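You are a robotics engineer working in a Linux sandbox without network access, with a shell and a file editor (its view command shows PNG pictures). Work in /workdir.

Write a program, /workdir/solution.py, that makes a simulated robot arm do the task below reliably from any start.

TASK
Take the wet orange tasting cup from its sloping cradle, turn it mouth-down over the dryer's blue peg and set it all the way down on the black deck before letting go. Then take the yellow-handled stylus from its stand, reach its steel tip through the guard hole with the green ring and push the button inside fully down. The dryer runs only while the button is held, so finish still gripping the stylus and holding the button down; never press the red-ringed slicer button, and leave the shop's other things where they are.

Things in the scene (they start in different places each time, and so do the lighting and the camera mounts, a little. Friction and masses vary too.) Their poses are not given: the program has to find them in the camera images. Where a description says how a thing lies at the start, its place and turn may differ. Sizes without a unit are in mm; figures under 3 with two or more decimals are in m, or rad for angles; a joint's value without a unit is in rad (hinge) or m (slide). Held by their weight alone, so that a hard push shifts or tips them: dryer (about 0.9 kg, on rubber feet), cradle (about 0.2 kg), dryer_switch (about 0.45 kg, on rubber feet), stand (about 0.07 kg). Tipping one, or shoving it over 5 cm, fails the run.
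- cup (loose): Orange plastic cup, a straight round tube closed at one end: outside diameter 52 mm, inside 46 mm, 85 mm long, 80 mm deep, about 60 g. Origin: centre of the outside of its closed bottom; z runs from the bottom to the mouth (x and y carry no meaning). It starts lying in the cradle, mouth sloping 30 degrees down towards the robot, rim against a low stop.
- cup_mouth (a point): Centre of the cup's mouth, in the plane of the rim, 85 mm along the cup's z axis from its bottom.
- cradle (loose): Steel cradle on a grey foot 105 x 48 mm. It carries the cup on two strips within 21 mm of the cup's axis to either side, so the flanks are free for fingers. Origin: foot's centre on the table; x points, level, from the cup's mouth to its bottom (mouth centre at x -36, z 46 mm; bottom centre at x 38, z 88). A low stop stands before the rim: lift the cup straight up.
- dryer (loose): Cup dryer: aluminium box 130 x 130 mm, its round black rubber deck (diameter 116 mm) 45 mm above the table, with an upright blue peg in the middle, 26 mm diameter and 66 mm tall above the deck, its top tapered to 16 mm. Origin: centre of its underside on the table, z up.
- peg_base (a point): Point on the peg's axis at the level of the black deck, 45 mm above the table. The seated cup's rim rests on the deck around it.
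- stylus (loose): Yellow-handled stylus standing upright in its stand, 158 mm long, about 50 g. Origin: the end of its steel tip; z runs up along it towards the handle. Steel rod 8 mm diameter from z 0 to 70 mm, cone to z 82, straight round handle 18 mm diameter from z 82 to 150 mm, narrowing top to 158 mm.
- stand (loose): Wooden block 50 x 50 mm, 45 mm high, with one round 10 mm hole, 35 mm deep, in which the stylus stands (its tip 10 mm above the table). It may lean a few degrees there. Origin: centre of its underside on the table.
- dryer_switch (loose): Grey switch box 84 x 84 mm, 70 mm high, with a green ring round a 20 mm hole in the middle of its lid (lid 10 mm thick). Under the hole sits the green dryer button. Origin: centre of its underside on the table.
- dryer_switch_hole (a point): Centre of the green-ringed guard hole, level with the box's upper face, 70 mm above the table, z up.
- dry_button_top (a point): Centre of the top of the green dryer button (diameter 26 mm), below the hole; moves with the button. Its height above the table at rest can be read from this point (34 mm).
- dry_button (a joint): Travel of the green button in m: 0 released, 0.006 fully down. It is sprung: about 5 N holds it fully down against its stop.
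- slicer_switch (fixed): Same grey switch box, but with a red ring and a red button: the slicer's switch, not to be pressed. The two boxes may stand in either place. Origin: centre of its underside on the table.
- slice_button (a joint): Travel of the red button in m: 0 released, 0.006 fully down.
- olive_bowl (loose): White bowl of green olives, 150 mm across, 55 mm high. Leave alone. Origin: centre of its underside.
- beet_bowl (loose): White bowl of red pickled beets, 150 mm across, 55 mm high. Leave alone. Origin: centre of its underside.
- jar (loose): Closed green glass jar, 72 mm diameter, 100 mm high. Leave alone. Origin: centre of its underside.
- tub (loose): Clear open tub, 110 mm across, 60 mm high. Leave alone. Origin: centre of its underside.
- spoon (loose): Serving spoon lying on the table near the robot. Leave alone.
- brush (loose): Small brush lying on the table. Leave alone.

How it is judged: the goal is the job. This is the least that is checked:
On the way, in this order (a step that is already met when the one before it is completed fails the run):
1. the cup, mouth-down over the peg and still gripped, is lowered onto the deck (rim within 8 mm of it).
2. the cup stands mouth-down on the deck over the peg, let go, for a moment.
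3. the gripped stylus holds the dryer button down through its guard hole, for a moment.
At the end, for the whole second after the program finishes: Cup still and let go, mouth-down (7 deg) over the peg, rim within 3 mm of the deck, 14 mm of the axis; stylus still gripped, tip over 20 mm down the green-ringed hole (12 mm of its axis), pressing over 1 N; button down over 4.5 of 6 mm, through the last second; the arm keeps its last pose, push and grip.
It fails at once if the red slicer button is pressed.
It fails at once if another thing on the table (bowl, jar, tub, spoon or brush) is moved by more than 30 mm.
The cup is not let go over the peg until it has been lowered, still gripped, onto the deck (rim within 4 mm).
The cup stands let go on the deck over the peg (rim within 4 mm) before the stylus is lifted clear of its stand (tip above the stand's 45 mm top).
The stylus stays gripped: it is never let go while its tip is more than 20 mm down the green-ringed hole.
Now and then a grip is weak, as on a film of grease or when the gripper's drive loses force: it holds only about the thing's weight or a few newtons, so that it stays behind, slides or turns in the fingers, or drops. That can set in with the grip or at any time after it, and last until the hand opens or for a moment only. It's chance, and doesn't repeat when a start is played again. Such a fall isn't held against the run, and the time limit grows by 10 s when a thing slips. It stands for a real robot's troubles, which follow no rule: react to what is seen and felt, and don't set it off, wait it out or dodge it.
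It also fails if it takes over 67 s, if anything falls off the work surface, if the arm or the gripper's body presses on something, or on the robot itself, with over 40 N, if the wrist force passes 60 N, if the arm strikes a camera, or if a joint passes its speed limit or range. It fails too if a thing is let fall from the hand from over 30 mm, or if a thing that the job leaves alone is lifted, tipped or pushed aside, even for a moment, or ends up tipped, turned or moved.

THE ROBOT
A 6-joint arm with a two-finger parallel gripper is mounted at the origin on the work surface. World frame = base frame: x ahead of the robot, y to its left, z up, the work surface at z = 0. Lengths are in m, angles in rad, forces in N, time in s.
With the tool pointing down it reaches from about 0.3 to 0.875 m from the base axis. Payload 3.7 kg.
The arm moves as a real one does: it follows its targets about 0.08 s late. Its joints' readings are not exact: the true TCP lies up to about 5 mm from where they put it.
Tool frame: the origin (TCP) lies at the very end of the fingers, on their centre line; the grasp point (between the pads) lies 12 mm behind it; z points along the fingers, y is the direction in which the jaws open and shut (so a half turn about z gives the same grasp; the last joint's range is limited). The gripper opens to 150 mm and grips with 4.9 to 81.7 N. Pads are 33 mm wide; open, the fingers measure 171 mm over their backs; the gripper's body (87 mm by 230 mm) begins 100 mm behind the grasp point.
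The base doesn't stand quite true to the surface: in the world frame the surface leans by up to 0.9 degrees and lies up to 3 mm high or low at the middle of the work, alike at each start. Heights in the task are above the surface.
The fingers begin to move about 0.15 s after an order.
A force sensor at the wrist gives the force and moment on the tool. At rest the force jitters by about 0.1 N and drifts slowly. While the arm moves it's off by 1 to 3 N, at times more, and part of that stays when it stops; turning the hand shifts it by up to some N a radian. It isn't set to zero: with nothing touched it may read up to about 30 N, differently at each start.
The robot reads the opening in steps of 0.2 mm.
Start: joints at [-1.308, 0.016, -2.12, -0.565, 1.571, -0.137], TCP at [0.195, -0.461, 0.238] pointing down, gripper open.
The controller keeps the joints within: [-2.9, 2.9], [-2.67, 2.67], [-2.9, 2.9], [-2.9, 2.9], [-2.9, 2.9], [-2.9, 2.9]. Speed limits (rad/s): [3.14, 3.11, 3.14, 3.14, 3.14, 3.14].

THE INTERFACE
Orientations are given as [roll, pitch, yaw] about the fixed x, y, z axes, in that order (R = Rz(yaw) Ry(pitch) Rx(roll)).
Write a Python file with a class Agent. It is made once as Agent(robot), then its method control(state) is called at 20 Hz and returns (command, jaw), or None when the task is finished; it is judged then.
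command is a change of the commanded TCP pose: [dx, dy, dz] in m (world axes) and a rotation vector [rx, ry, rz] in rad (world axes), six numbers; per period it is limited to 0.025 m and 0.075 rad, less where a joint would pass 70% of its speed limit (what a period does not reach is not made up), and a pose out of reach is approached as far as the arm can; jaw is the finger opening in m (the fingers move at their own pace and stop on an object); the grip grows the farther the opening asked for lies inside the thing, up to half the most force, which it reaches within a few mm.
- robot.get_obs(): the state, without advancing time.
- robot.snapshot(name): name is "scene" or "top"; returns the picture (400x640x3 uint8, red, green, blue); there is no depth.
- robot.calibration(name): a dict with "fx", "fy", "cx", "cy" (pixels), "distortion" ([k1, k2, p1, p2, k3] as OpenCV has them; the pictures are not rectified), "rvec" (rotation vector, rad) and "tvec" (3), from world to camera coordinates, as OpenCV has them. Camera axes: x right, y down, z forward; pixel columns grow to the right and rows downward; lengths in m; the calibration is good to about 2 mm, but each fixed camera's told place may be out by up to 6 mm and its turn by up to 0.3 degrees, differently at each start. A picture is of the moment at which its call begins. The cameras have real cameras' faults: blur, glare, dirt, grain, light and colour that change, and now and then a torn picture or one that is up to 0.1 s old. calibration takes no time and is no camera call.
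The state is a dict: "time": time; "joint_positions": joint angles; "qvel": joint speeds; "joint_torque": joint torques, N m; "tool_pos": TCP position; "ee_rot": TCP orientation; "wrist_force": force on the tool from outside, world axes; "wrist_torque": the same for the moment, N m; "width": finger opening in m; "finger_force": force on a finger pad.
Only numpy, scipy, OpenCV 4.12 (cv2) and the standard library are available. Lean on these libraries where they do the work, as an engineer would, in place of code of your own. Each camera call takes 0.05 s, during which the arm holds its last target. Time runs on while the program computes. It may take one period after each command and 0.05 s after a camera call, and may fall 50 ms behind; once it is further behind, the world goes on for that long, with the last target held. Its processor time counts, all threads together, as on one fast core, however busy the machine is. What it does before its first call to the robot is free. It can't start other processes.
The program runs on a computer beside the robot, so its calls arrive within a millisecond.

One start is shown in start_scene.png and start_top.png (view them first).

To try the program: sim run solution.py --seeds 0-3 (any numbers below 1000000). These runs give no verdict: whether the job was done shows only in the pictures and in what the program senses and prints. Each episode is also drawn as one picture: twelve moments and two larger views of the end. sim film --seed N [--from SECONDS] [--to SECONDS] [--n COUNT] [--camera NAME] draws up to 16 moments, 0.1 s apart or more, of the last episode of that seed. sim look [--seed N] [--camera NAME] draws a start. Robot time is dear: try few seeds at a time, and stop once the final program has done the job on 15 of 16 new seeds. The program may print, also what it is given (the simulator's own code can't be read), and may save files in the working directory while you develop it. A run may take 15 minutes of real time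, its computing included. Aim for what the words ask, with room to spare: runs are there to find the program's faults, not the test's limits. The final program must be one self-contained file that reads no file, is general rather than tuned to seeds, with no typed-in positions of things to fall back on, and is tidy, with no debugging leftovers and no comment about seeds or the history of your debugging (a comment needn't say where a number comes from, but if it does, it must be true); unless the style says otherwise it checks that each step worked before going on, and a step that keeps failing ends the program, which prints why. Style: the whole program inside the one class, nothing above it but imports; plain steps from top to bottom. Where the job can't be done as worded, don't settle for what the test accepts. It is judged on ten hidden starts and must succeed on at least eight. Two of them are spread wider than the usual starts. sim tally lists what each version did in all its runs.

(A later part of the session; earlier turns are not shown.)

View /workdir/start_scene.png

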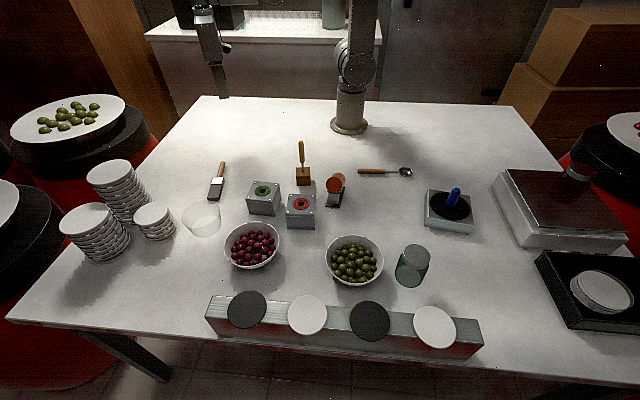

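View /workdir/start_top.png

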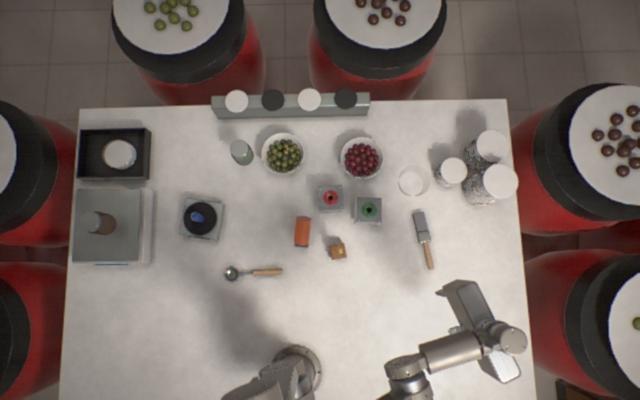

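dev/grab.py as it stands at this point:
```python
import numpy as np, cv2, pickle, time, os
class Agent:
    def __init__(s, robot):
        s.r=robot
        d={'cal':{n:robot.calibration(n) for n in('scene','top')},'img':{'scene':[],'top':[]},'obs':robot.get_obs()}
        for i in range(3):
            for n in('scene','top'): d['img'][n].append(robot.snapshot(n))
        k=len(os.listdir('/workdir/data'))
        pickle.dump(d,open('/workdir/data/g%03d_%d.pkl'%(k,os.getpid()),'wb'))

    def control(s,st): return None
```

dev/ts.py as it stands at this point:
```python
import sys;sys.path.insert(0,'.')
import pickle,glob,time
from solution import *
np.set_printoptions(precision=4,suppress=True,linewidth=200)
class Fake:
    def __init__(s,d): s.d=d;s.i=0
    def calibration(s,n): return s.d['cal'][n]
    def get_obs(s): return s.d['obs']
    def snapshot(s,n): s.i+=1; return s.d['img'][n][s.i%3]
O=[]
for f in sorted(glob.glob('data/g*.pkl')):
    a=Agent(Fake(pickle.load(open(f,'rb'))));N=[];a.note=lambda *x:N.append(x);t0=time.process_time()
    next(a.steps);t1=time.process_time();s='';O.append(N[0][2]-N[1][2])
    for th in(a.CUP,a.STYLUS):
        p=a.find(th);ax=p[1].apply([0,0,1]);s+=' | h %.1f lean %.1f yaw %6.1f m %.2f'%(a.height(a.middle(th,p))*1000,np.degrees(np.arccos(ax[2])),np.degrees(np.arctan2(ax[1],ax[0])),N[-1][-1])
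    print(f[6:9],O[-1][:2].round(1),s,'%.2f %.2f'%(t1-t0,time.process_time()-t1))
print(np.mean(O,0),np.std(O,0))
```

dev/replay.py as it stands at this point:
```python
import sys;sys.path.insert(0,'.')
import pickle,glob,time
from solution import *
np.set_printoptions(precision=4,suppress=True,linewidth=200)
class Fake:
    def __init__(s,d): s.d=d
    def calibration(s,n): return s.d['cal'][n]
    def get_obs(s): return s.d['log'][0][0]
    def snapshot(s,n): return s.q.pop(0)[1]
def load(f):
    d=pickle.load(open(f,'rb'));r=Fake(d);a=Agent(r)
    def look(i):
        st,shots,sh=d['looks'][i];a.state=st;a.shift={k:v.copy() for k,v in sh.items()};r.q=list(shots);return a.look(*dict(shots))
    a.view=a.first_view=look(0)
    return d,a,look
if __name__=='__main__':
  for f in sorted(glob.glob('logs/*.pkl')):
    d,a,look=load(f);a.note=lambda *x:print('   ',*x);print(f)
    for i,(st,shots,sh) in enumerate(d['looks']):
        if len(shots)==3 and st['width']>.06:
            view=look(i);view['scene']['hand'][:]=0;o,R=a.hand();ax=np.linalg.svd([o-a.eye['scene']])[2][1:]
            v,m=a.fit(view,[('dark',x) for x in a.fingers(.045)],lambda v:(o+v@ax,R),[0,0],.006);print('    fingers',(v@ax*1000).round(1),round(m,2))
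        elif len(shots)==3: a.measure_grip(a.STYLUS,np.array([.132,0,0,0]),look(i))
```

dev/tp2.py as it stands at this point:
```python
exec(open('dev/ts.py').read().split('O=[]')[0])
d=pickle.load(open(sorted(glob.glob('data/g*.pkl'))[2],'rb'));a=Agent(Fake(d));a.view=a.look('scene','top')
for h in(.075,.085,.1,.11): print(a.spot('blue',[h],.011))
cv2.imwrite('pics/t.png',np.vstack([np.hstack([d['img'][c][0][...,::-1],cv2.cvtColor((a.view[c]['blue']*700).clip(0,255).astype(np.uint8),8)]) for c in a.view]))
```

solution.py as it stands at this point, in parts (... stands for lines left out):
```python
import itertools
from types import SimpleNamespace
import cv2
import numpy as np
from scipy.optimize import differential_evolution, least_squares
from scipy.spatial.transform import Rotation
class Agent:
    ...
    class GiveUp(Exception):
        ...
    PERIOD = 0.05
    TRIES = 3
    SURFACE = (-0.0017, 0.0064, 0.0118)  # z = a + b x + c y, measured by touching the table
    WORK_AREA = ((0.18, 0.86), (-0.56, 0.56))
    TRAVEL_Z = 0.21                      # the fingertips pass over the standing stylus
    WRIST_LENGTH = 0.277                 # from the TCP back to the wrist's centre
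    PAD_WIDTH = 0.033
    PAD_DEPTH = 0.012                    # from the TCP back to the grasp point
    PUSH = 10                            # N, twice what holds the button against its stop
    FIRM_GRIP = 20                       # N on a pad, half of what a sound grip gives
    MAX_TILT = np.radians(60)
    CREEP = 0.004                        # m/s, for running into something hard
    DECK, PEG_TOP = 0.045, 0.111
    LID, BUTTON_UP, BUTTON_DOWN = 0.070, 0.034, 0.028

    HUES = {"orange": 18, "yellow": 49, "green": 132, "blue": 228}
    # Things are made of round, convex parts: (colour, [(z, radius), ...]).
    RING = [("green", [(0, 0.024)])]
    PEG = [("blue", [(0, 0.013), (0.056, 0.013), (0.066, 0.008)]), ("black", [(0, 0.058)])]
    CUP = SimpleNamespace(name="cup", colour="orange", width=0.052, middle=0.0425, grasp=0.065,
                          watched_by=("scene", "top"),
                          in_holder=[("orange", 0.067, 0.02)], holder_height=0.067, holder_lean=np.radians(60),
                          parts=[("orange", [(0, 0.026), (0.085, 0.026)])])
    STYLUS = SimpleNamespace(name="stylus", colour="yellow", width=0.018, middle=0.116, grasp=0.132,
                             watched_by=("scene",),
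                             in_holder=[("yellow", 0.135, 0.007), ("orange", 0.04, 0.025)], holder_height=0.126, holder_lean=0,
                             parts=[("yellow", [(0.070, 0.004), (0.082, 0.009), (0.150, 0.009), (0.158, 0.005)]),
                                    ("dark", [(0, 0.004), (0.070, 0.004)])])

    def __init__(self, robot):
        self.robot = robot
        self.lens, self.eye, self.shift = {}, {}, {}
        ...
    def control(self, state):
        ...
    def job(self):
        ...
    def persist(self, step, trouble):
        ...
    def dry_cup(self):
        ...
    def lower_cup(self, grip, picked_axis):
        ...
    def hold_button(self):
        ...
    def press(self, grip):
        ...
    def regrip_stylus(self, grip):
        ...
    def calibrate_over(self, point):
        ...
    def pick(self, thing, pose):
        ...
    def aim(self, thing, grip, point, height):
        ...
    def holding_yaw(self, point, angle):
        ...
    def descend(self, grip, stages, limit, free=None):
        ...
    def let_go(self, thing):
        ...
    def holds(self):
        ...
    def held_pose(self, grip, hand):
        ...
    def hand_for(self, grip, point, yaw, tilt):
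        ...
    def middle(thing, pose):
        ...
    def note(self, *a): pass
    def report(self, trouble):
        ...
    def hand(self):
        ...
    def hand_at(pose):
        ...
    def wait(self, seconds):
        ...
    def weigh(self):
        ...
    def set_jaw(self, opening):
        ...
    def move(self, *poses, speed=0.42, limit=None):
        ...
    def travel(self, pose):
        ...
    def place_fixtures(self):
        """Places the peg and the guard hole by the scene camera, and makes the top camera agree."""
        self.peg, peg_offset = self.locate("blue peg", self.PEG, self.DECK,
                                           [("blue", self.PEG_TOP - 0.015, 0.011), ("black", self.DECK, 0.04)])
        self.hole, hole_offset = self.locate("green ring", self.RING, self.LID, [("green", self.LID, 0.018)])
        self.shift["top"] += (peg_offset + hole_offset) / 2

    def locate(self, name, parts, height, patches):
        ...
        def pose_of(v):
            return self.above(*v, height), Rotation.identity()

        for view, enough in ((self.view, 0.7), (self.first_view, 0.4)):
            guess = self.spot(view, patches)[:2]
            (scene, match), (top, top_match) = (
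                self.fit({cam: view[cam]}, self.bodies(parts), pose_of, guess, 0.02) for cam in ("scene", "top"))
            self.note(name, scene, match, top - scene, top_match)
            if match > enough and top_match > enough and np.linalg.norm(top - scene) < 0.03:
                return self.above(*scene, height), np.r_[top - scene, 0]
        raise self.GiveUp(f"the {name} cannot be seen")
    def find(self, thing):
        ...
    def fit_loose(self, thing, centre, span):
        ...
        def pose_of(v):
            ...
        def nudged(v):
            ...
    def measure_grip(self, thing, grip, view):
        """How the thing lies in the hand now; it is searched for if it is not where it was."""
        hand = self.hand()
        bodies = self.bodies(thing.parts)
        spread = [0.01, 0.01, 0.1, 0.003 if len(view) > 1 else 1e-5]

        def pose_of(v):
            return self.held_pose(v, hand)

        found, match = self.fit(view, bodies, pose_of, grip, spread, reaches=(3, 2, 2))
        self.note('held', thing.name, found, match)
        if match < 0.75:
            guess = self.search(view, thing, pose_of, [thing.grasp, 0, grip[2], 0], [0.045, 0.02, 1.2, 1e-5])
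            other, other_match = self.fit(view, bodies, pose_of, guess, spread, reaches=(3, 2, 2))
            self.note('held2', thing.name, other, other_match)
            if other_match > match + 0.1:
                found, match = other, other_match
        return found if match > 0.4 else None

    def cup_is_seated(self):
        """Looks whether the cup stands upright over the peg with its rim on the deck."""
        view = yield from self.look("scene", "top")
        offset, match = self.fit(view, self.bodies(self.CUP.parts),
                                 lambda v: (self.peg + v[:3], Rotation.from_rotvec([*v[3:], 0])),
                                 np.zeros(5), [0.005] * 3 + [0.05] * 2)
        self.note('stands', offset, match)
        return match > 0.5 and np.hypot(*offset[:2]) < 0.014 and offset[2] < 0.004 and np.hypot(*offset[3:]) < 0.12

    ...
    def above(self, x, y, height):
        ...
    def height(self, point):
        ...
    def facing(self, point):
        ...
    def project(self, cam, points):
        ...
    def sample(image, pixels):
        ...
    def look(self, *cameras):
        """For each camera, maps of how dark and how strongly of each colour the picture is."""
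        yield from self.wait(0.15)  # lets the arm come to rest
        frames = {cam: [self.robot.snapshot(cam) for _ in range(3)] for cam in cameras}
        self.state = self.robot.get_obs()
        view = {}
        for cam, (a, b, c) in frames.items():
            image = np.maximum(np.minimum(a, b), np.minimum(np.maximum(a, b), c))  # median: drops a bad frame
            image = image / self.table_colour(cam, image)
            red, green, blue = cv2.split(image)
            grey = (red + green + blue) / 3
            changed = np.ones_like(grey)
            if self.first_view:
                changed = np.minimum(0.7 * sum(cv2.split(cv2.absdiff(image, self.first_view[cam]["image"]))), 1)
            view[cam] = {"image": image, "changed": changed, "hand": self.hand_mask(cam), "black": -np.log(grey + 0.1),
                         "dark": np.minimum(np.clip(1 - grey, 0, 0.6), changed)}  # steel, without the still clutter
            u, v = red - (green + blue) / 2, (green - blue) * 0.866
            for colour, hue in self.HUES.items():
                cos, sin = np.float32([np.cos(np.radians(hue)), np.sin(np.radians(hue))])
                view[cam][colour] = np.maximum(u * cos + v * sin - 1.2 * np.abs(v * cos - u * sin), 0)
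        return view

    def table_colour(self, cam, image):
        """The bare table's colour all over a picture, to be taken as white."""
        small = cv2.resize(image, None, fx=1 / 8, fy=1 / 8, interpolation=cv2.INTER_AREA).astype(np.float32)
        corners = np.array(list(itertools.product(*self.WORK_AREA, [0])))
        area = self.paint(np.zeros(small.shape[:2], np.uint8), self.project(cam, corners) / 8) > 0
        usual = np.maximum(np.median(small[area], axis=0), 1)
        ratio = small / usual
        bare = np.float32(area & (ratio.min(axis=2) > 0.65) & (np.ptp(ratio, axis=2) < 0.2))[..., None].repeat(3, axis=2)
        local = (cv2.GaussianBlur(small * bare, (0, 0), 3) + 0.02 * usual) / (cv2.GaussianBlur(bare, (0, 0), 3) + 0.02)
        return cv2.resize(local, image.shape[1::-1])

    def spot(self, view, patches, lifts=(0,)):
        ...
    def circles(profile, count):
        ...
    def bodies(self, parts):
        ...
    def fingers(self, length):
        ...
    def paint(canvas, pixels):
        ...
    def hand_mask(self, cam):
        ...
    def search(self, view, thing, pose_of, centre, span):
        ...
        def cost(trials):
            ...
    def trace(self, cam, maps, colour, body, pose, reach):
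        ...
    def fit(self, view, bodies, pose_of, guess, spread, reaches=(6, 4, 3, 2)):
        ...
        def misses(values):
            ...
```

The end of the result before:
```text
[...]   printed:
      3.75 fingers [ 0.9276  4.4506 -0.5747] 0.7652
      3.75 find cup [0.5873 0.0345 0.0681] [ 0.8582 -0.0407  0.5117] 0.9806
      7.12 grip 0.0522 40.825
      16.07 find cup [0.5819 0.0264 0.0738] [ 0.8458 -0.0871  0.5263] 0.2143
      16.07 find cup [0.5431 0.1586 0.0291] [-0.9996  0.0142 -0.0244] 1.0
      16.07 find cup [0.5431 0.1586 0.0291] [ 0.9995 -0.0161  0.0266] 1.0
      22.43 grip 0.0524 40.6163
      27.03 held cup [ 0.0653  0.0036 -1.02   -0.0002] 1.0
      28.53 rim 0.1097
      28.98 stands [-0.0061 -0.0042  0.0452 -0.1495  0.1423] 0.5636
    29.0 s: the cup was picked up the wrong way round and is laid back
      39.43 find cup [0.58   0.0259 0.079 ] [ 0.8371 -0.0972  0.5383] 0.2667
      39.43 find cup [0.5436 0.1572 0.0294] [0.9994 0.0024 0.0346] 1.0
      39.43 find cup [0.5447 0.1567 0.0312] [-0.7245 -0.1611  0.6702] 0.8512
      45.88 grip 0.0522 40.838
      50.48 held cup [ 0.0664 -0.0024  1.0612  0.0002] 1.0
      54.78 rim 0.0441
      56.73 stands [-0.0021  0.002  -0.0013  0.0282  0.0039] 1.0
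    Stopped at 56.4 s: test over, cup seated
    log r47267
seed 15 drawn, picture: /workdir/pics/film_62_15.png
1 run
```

```bash
cd /workdir; python3 - <<'E'
exec(open('dev/ed.py').read())
rep('''        self.shift["top"] += (peg_offset + hole_offset) / 2
''','''        offsets = [offset for offset in (peg_offset, hole_offset) if offset is not None]
        if offsets:
            self.shift["top"] += np.mean(offsets, axis=0)
''')
rep('''            if match > enough and top_match > enough and np.linalg.norm(top - scene) < 0.03:
                return self.above(*scene, height), np.r_[top - scene, 0]
''','''            if match > enough and np.linalg.norm(top - scene) < 0.04:
                return self.above(*scene, height), np.r_[top - scene, 0] if top_match > 0.5 else None
''')
rep("return match > 0.5 and np.hypot","return match > 0.45 and np.hypot")
save()
E
sim run dev/grab.py --seeds 100-159 | grep -c ran
cat > dev/ts.py <<'E'
import sys;sys.path.insert(0,'.')
import pickle,glob,time
from solution import *
np.set_printoptions(precision=3,suppress=True,linewidth=200)
class Fake:
    def __init__(s,d): s.d=d;s.i=0
    def calibration(s,n): return s.d['cal'][n]
    def get_obs(s): return s.d['obs']
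    def snapshot(s,n): s.i+=1; return s.d['img'][n][s.i%3]
R=[]
for f in sorted(glob.glob('data/g*.pkl')):
    a=Agent(Fake(pickle.load(open(f,'rb'))));N=[];a.note=lambda *x:N.append(x)
    try:
        for _ in range(5): next(a.steps)
        r=[*a.peg[:2],N[0][2],N[0][4],*a.hole[:2],N[-1][2],N[-1][4],*(N[0][3]-N[-1][3])]
        for th in(a.CUP,a.STYLUS):
            p=a.find(th);ax=p[1].apply([0,0,1]);r+=[*a.middle(th,p)[:2],a.height(a.middle(th,p)),np.degrees(np.arccos(ax[2])),N[-1][-1]]
            if th is a.CUP: r.append(np.degrees(np.arctan2(ax[1],ax[0])))
        R.append(r)
        if min(r[2],r[3],r[6],r[7],r[14],r[20])<.75: print(f,np.array(r))
    except Agent.GiveUp as e: print(f,e,N)
R=np.array(R);print(len(R))
for n,c in zip('pegx pegy pegm pegmt holex holey holem holemt dx dy cupx cupy cuph lean m yaw sx sy sh slean sm'.split(),R.T): print(n,np.percentile(c,[0,5,50,95,100]))
for n,i,j in(('cup-sty',10,16),('hole-sty',4,16),('cup-peg',10,0),('cup-hole',10,4)): print(n,np.linalg.norm(R[:,i:i+2]-R[:,j:j+2],axis=1).min())
E
python3 dev/ts.py
cat > dev/rp2.py <<'E'
exec(open('dev/replay.py').read().split('def load')[0])
def drain(g):
    try:
        while 1: next(g)
    except StopIteration as e: return e.value
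rng=np.random.default_rng(1);res={'cup':[],'stylus':[]}
for f in sorted(glob.glob('logs/*.pkl')):
    d=pickle.load(open(f,'rb'));r=Fake(d);a=Agent(r)
    def look(i):
        st,shots,sh=d['looks'][i];r.get_obs=lambda:st;a.shift={k:v.copy() for k,v in sh.items()};r.q=list(shots);return drain(a.look(*dict(shots)))
    a.view=a.first_view=look(0)
    for th,g0 in((a.CUP,[.065,0,1.04,0]),(a.STYLUS,[.132,0,0,0])):
        for i,(st,shots,sh) in enumerate(d['looks']):
            if abs(st['width']-th.width)<.002:
                v=look(i);g=a.measure_grip(th,np.array(g0),v)
                if g is None or abs(g[2]-g0[2])>.1: break
                for k in range(4):
                    h=a.measure_grip(th,g+rng.uniform(-1,1,4)*[.025,.012,.7 if th is a.CUP else .3,0],v)
                    e=np.inf if h is None else np.linalg.norm(a.held_pose(h,a.hand())[0]-a.held_pose(g,a.hand())[0])*1000
                    res[th.name].append(e)
                    if e>4: print(f,th.name,g,h)
                break
for k,v in res.items(): print(k,len(v),np.mean(np.array(v)<3))
E
python3 dev/rp2.py
```

```text
60
data/g000_876.pkl [  0.588   0.246   0.714   0.871   0.618  -0.117   1.      1.     -0.004   0.001   0.467  -0.029   0.067  60.125   1.    -16.244   0.512  -0.153   0.128   3.431   0.987]
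data/g041_9341.pkl [  0.496   0.244   0.712   1.      0.559  -0.278   0.548   1.      0.001  -0.001   0.521   0.059   0.068  59.753   1.    -10.038   0.463  -0.053   0.128   1.844   0.947]
data/g043_9344.pkl [ 0.583  0.23   0.746  0.993  0.593 -0.32   1.     1.    -0.001 -0.005  0.497  0.028  0.068 59.644  0.932  3.568  0.385 -0.178  0.129  0.179  1.   ]
data/g056_14280.pkl [ 0.525  0.313  0.872  1.     0.547 -0.262  0.905  1.    -0.006  0.006  0.541  0.043  0.065 57.998  0.93  17.757  0.519  0.031  0.112  6.516  0.588]
data/g067_16806.pkl [  0.548   0.227   0.728   1.      0.532  -0.358   1.      1.     -0.002  -0.003   0.554  -0.041   0.066  59.931   1.    -18.122   0.446  -0.192   0.128   1.203   1.   ]
data/g079_20536.pkl [  0.524   0.258   0.723   0.993   0.594  -0.169   0.818   1.     -0.002   0.001   0.614   0.048   0.067  59.026   0.994 -11.541   0.47   -0.119   0.125   2.709   0.883]
data/g081_21777.pkl [ 0.514  0.231  0.919  1.     0.562 -0.123  0.884  1.     0.001 -0.     0.571 -0.001  0.065 59.571  0.961 -8.435  0.588 -0.001  0.078  8.481  0.513]
88
pegx [0.476 0.5   0.574 0.639 0.658]
pegy [0.178 0.191 0.254 0.318 0.34 ]
pegm [0.712 0.753 0.906 0.944 0.955]
pegmt [0.871 0.93  1.    1.    1.   ]
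holex [0.483 0.504 0.576 0.621 0.651]
holey [-0.371 -0.359 -0.184 -0.094 -0.073]
holem [0.548 0.929 1.    1.    1.   ]
holemt [0.756 0.978 1.    1.    1.   ]
dx [-0.009 -0.006 -0.002  0.001  0.002]
dy [-0.007 -0.004  0.001  0.005  0.007]
cupx [0.457 0.467 0.541 0.617 0.641]
cupy [-0.061 -0.046  0.006  0.066  0.086]
cuph [0.06  0.065 0.066 0.068 0.069]
lean [53.971 58.24  59.4   60.211 60.757]
m [0.752 0.924 0.994 1.    1.   ]
yaw [-26.699 -20.857   0.028  18.376  24.517]
sx [0.373 0.385 0.443 0.496 0.588]
sy [-0.277 -0.254 -0.161 -0.079  0.031]
sh [0.078 0.124 0.127 0.129 0.131]
slean [0.152 0.268 1.106 3.38  8.481]
sm [0.513 0.876 1.    1.    1.   ]
cup-sty 0.01748070498931715
hole-sty 0.08376917126877198
cup-peg 0.14598102802974147
cup-hole 0.10591162918410535
logs/r14523.pkl stylus [ 0.1338 -0.0002 -0.008   0.    ] [ 0.1549 -0.0001 -0.0071  0.    ]
logs/r21402.pkl stylus [ 0.1343 -0.0007 -0.0055 -0.    ] [ 0.1127 -0.0022 -0.019   0.    ]
logs/r32539.pkl cup [ 0.0657 -0.0015  1.0378 -0.0003] [ 0.0615 -0.0074  1.2483 -0.0013]
logs/r52437.pkl stylus [ 0.1345 -0.0007 -0.0112  0.    ] [ 0.1246 -0.001  -0.0146  0.    ]
logs/r53014.pkl stylus [ 0.1341 -0.0019 -0.0052  0.    ] [ 0.1291 -0.0021 -0.0064 -0.    ]
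logs/r57634.pkl cup [ 0.0656 -0.0025  1.0319  0.0008] [ 0.0645 -0.0033  1.0826  0.0006]
logs/r57634.pkl stylus [ 0.1366 -0.0025 -0.018   0.    ] [ 0.1321 -0.0027 -0.0196  0.    ]
logs/r57634.pkl stylus [ 0.1366 -0.0025 -0.018   0.    ] [ 0.1248 -0.0026 -0.0196  0.    ]
logs/r86655.pkl cup [ 0.0645 -0.0038  1.032  -0.0029] [ 0.0631 -0.0049  1.0837 -0.0036]
logs/r99031.pkl cup [ 0.0621 -0.0052  1.0299 -0.0007] [ 0.061  -0.0075  1.0988 -0.0013]
cup 76 0.9473684210526315
stylus 72 0.875
```

```bash
cd /workdir; cat > dev/tp3.py <<'E'
exec(open('dev/ts.py').read().split('R=[]')[0])
rows=[]
for k in sys.argv[1:]:
    d=pickle.load(open(glob.glob(f'data/g{k}*.pkl')[0],'rb'));a=Agent(Fake(d))
    for _ in range(5): next(a.steps)
    t=[]
    for c in a.view:
        u,v=a.project(c,np.array([.5,-.12,.07])).astype(int);sl=np.s_[v-55:v+45,u-65:u+65]
        t+=[d['img'][c][0][...,::-1][sl],(np.dstack([a.view[c][q] for q in('orange','green','yellow')])*700).clip(0,255).astype(np.uint8)[sl]]
    rows.append(np.hstack(t))
cv2.imwrite('pics/t.png',cv2.resize(np.vstack(rows),None,fx=3.5,fy=3.5,interpolation=cv2.INTER_CUBIC))
E
python3 dev/tp3.py 056 081 041 079
```

View /workdir/pics/t.png

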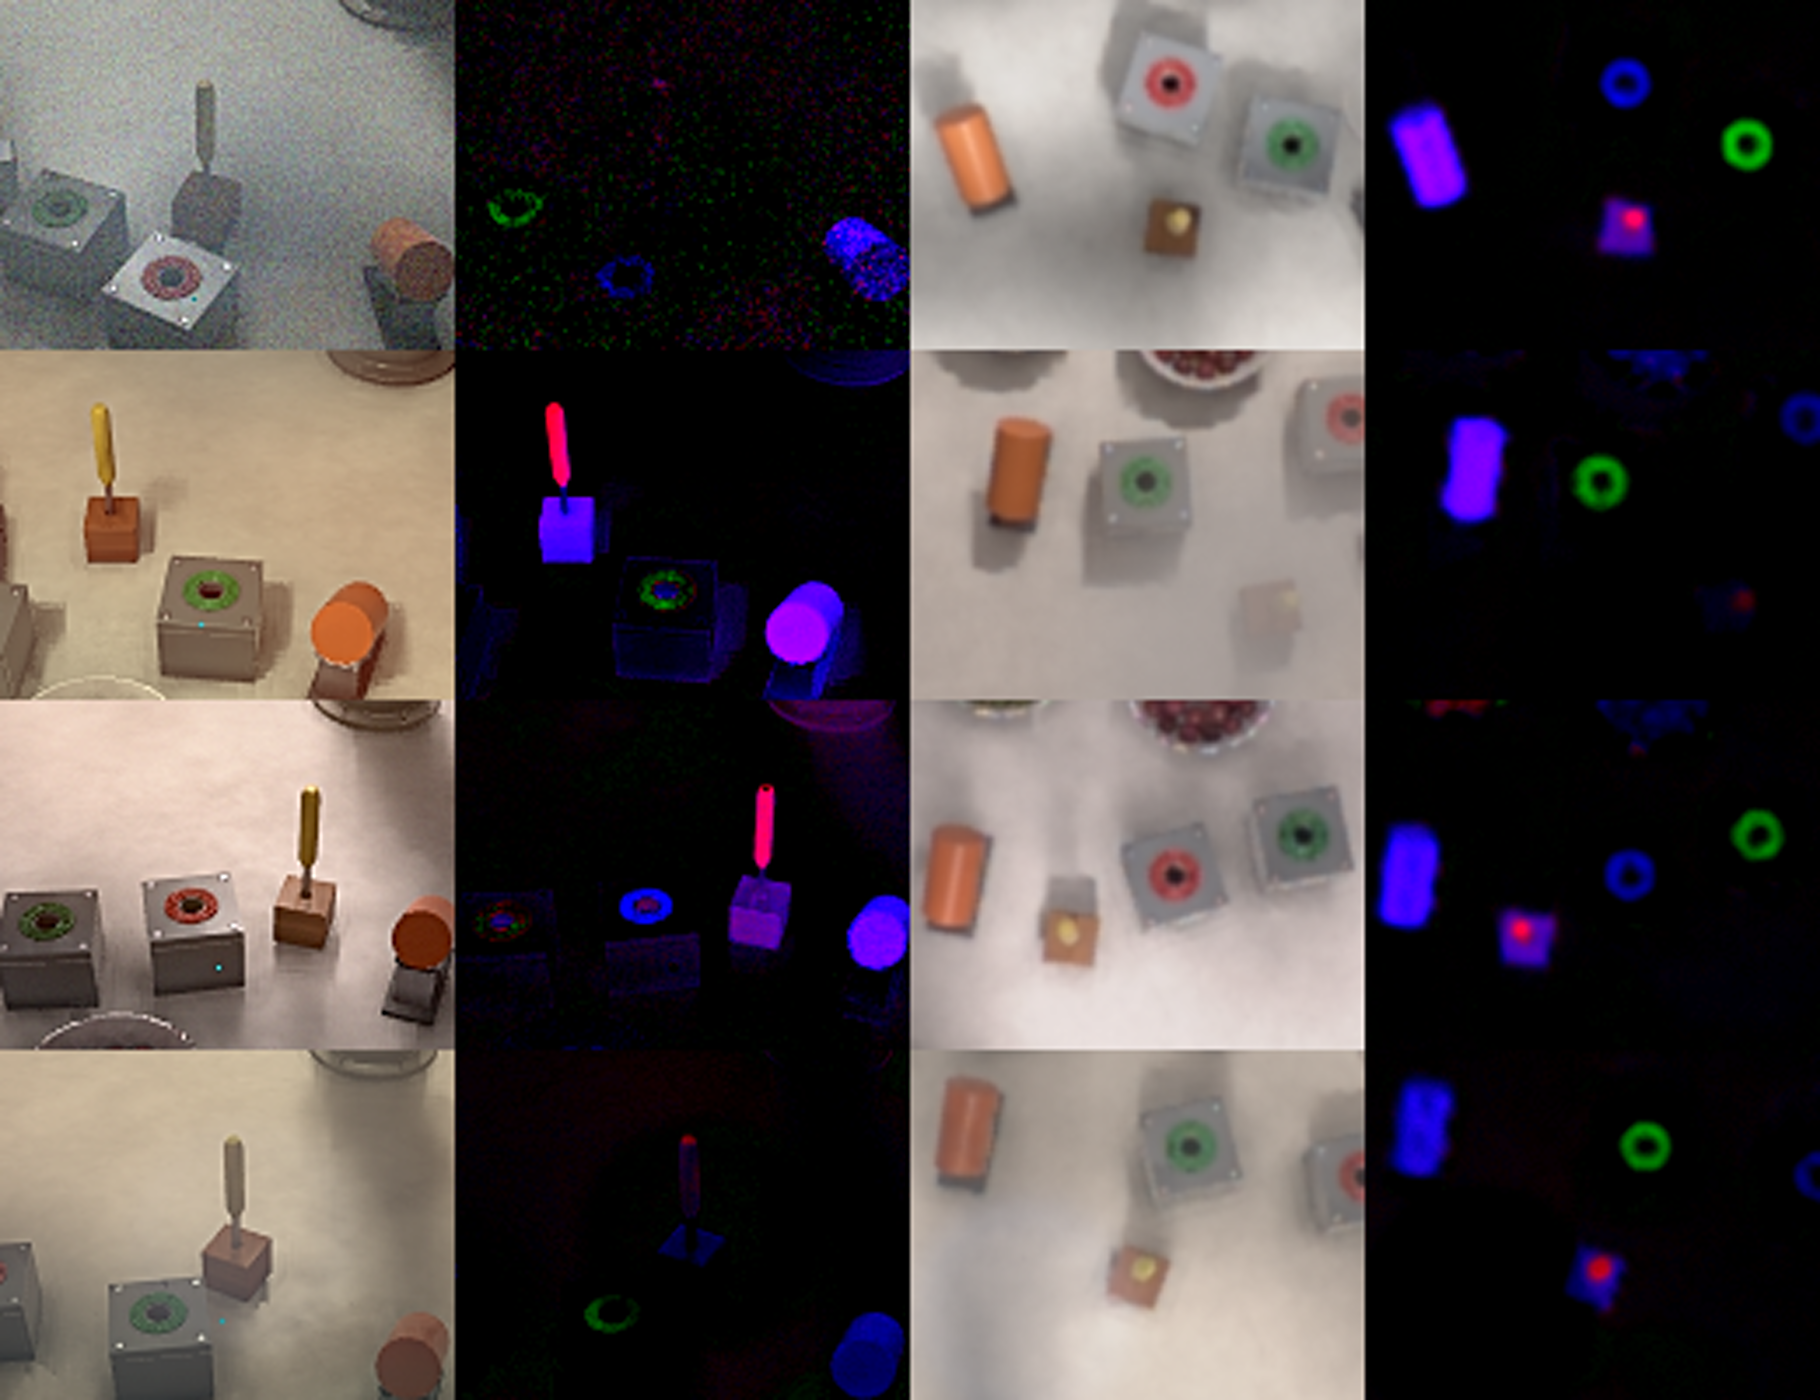

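```bash
cd /workdir; python3 - <<'E'
exec(open('dev/ed.py').read())
between("            red, green, blue = cv2.split(image)","    def table_colour",'''            changed = np.ones(image.shape[:2], np.float32)
            if self.first_view:
                changed = np.minimum(0.7 * sum(cv2.split(cv2.absdiff(image, self.first_view[cam]["image"]))), 1)
            view[cam] = {"image": image, "changed": changed, "hand": self.hand_mask(cam), **self.colours(image, changed)}
        return view

    @staticmethod
    def colours(image, changed):
        """How strongly each pixel of a white-balanced picture has each of the things' colours."""
        grey = sum(cv2.split(image)) / 3
        red, green, blue = cv2.split(cv2.GaussianBlur(image, (3, 3), 0.6))
        u, v = red - (green + blue) / 2, (green - blue) * 0.866

        def hue(degrees, narrowness):
            cos, sin = np.float32([np.cos(np.radians(degrees)), np.sin(np.radians(degrees))])
            return u * cos + v * sin - narrowness * np.abs(v * cos - u * sin)

        dark = np.minimum(np.clip(1 - grey, 0, 0.6), changed)  # steel parts, without the clutter that stands still
        orange = np.maximum(hue(18, 1.2), 0)
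        return {"dark": dark, "black": -np.log(grey + 0.1), "orange": orange, "blue": np.maximum(hue(228, 1.2), 0),
                # Glare tints dark things and washes out their colour, so these two are taken more broadly.
                "green": np.maximum(hue(140, 0), -0.1),
                "yellow": np.maximum(hue(49, 1.2) - 0.7 * orange, 0.15 * dark)}

''')
between("    HUES =","    # Things are made","")
rep('("orange", 0.04, 0.025)','("black", 0.04, 0.025)')
rep("if match < 0.75:","if match < 0.93:");rep("other_match > match + 0.1","other_match > match + 0.04")
rep("reaches=(3, 2, 2)","reaches=(3, 3, 2, 2)")
save()
E
python3 dev/ts.py;python3 dev/rp2.py
```

```text
data/g000_876.pkl [  0.588   0.247   0.72    0.871   0.618  -0.117   0.978   1.     -0.004   0.001   0.466  -0.029   0.066  60.014   1.    -16.098   0.511  -0.152   0.129   3.99    1.   ]
data/g041_9341.pkl [  0.496   0.244   0.712   1.      0.554  -0.276   1.      1.     -0.004   0.002   0.518   0.06    0.066  60.1     1.    -10.54    0.46   -0.053   0.128   3.014   1.   ]
data/g043_9344.pkl [ 0.583  0.231  0.74   0.993  0.593 -0.32   1.     1.    -0.002 -0.005  0.496  0.028  0.067 59.541  0.938  3.262  0.384 -0.178  0.129  0.671  1.   ]
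data/g056_14280.pkl the stylus cannot be found [('blue peg', array([0.525, 0.313]), np.float64(0.8895348837209303), array([-0.006,  0.004]), np.float64(1.0)), ('green ring', array([ 0.548, -0.262]), np.float64(1.0), array([-0.001, -0.002]), np.float64(1.0)), ('find', 'cup', array([0.542, 0.044, 0.068]), array([0.808, 0.262, 0.528]), np.float64(0.9490445859872612)), ('find', 'stylus', array([0.561, 0.294, 0.104]), array([-0.106,  0.114,  0.988]), np.float64(0.39603960396039606))]
data/g067_16806.pkl [  0.548   0.227   0.741   1.      0.532  -0.358   1.      1.     -0.003  -0.002   0.553  -0.041   0.066  59.884   1.    -18.276   0.445  -0.192   0.127   1.01    1.   ]
data/g079_20536.pkl [  0.524   0.258   0.686   0.993   0.593  -0.168   1.      1.     -0.003   0.002   0.614   0.049   0.066  58.753   0.994 -11.556   0.47   -0.119   0.125   3.319   0.987]
data/g081_21777.pkl the stylus cannot be found [('blue peg', array([0.514, 0.231]), np.float64(0.9006211180124224), array([-0.018,  0.003]), np.float64(1.0)), ('green ring', array([ 0.561, -0.124]), np.float64(1.0), array([-0.019,  0.004]), np.float64(1.0)), ('find', 'cup', array([ 0.571, -0.001,  0.067]), array([ 0.855, -0.127,  0.503]), np.float64(0.9806451612903225)), ('find', 'stylus', array([0.539, 0.222, 0.134]), array([-0.328,  0.374,  0.868]), np.float64(0.42857142857142855))]
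86
pegx [0.476 0.499 0.574 0.639 0.657]
pegy [0.178 0.191 0.254 0.318 0.34 ]
pegm [0.686 0.749 0.912 0.946 0.968]
pegmt [0.871 0.926 1.    1.    1.   ]
holex [0.483 0.503 0.579 0.621 0.651]
holey [-0.371 -0.359 -0.184 -0.094 -0.073]
holem [0.935 1.    1.    1.    1.   ]
holemt [1. 1. 1. 1. 1.]
dx [-0.009 -0.005 -0.003  0.001  0.001]
dy [-0.006 -0.003  0.001  0.005  0.007]
cupx [0.457 0.467 0.541 0.617 0.641]
cupy [-0.061 -0.045  0.006  0.066  0.086]
cuph [0.058 0.064 0.066 0.068 0.069]
lean [52.415 58.479 59.446 60.254 60.499]
m [0.765 0.937 1.    1.    1.   ]
yaw [-26.442 -21.078  -0.102  18.374  24.665]
sx [0.373 0.385 0.441 0.493 0.511]
sy [-0.277 -0.256 -0.163 -0.087 -0.053]
sh [0.124 0.124 0.127 0.13  0.13 ]
slean [0.077 0.268 1.15  2.993 3.99 ]
sm [0.872 0.907 1.    1.    1.   ]
cup-sty 0.10087084893381021
hole-sty 0.08346688021227909
cup-peg 0.14599842014198705
cup-hole 0.10613815576223448
logs/r21508.pkl stylus [ 0.133   0.0016 -0.0035  0.    ] [ 0.082  -0.003  -0.0659 -0.    ]
logs/r21508.pkl stylus [ 0.133   0.0016 -0.0035  0.    ] [ 0.0813 -0.0033 -0.0713  0.    ]
logs/r32539.pkl cup [ 0.0656 -0.0016  1.036  -0.0003] [ 0.0803 -0.0052  3.1935 -0.003 ]
logs/r52437.pkl stylus [ 0.1351 -0.0012 -0.0156  0.    ] [ 0.1423 -0.0013 -0.0173  0.    ]
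logs/r52437.pkl stylus [ 0.1351 -0.0012 -0.0156  0.    ] [ 0.1492 -0.0013 -0.0171  0.    ]
logs/r57634.pkl stylus [ 0.1362 -0.0026 -0.019   0.    ] [ 0.079  -0.0039 -0.0328 -0.    ]
logs/r57634.pkl stylus [ 0.1362 -0.0026 -0.019   0.    ] [ 0.1406 -0.0027 -0.0207  0.    ]
cup 76 0.9736842105263158
stylus 72 0.8888888888888888
```

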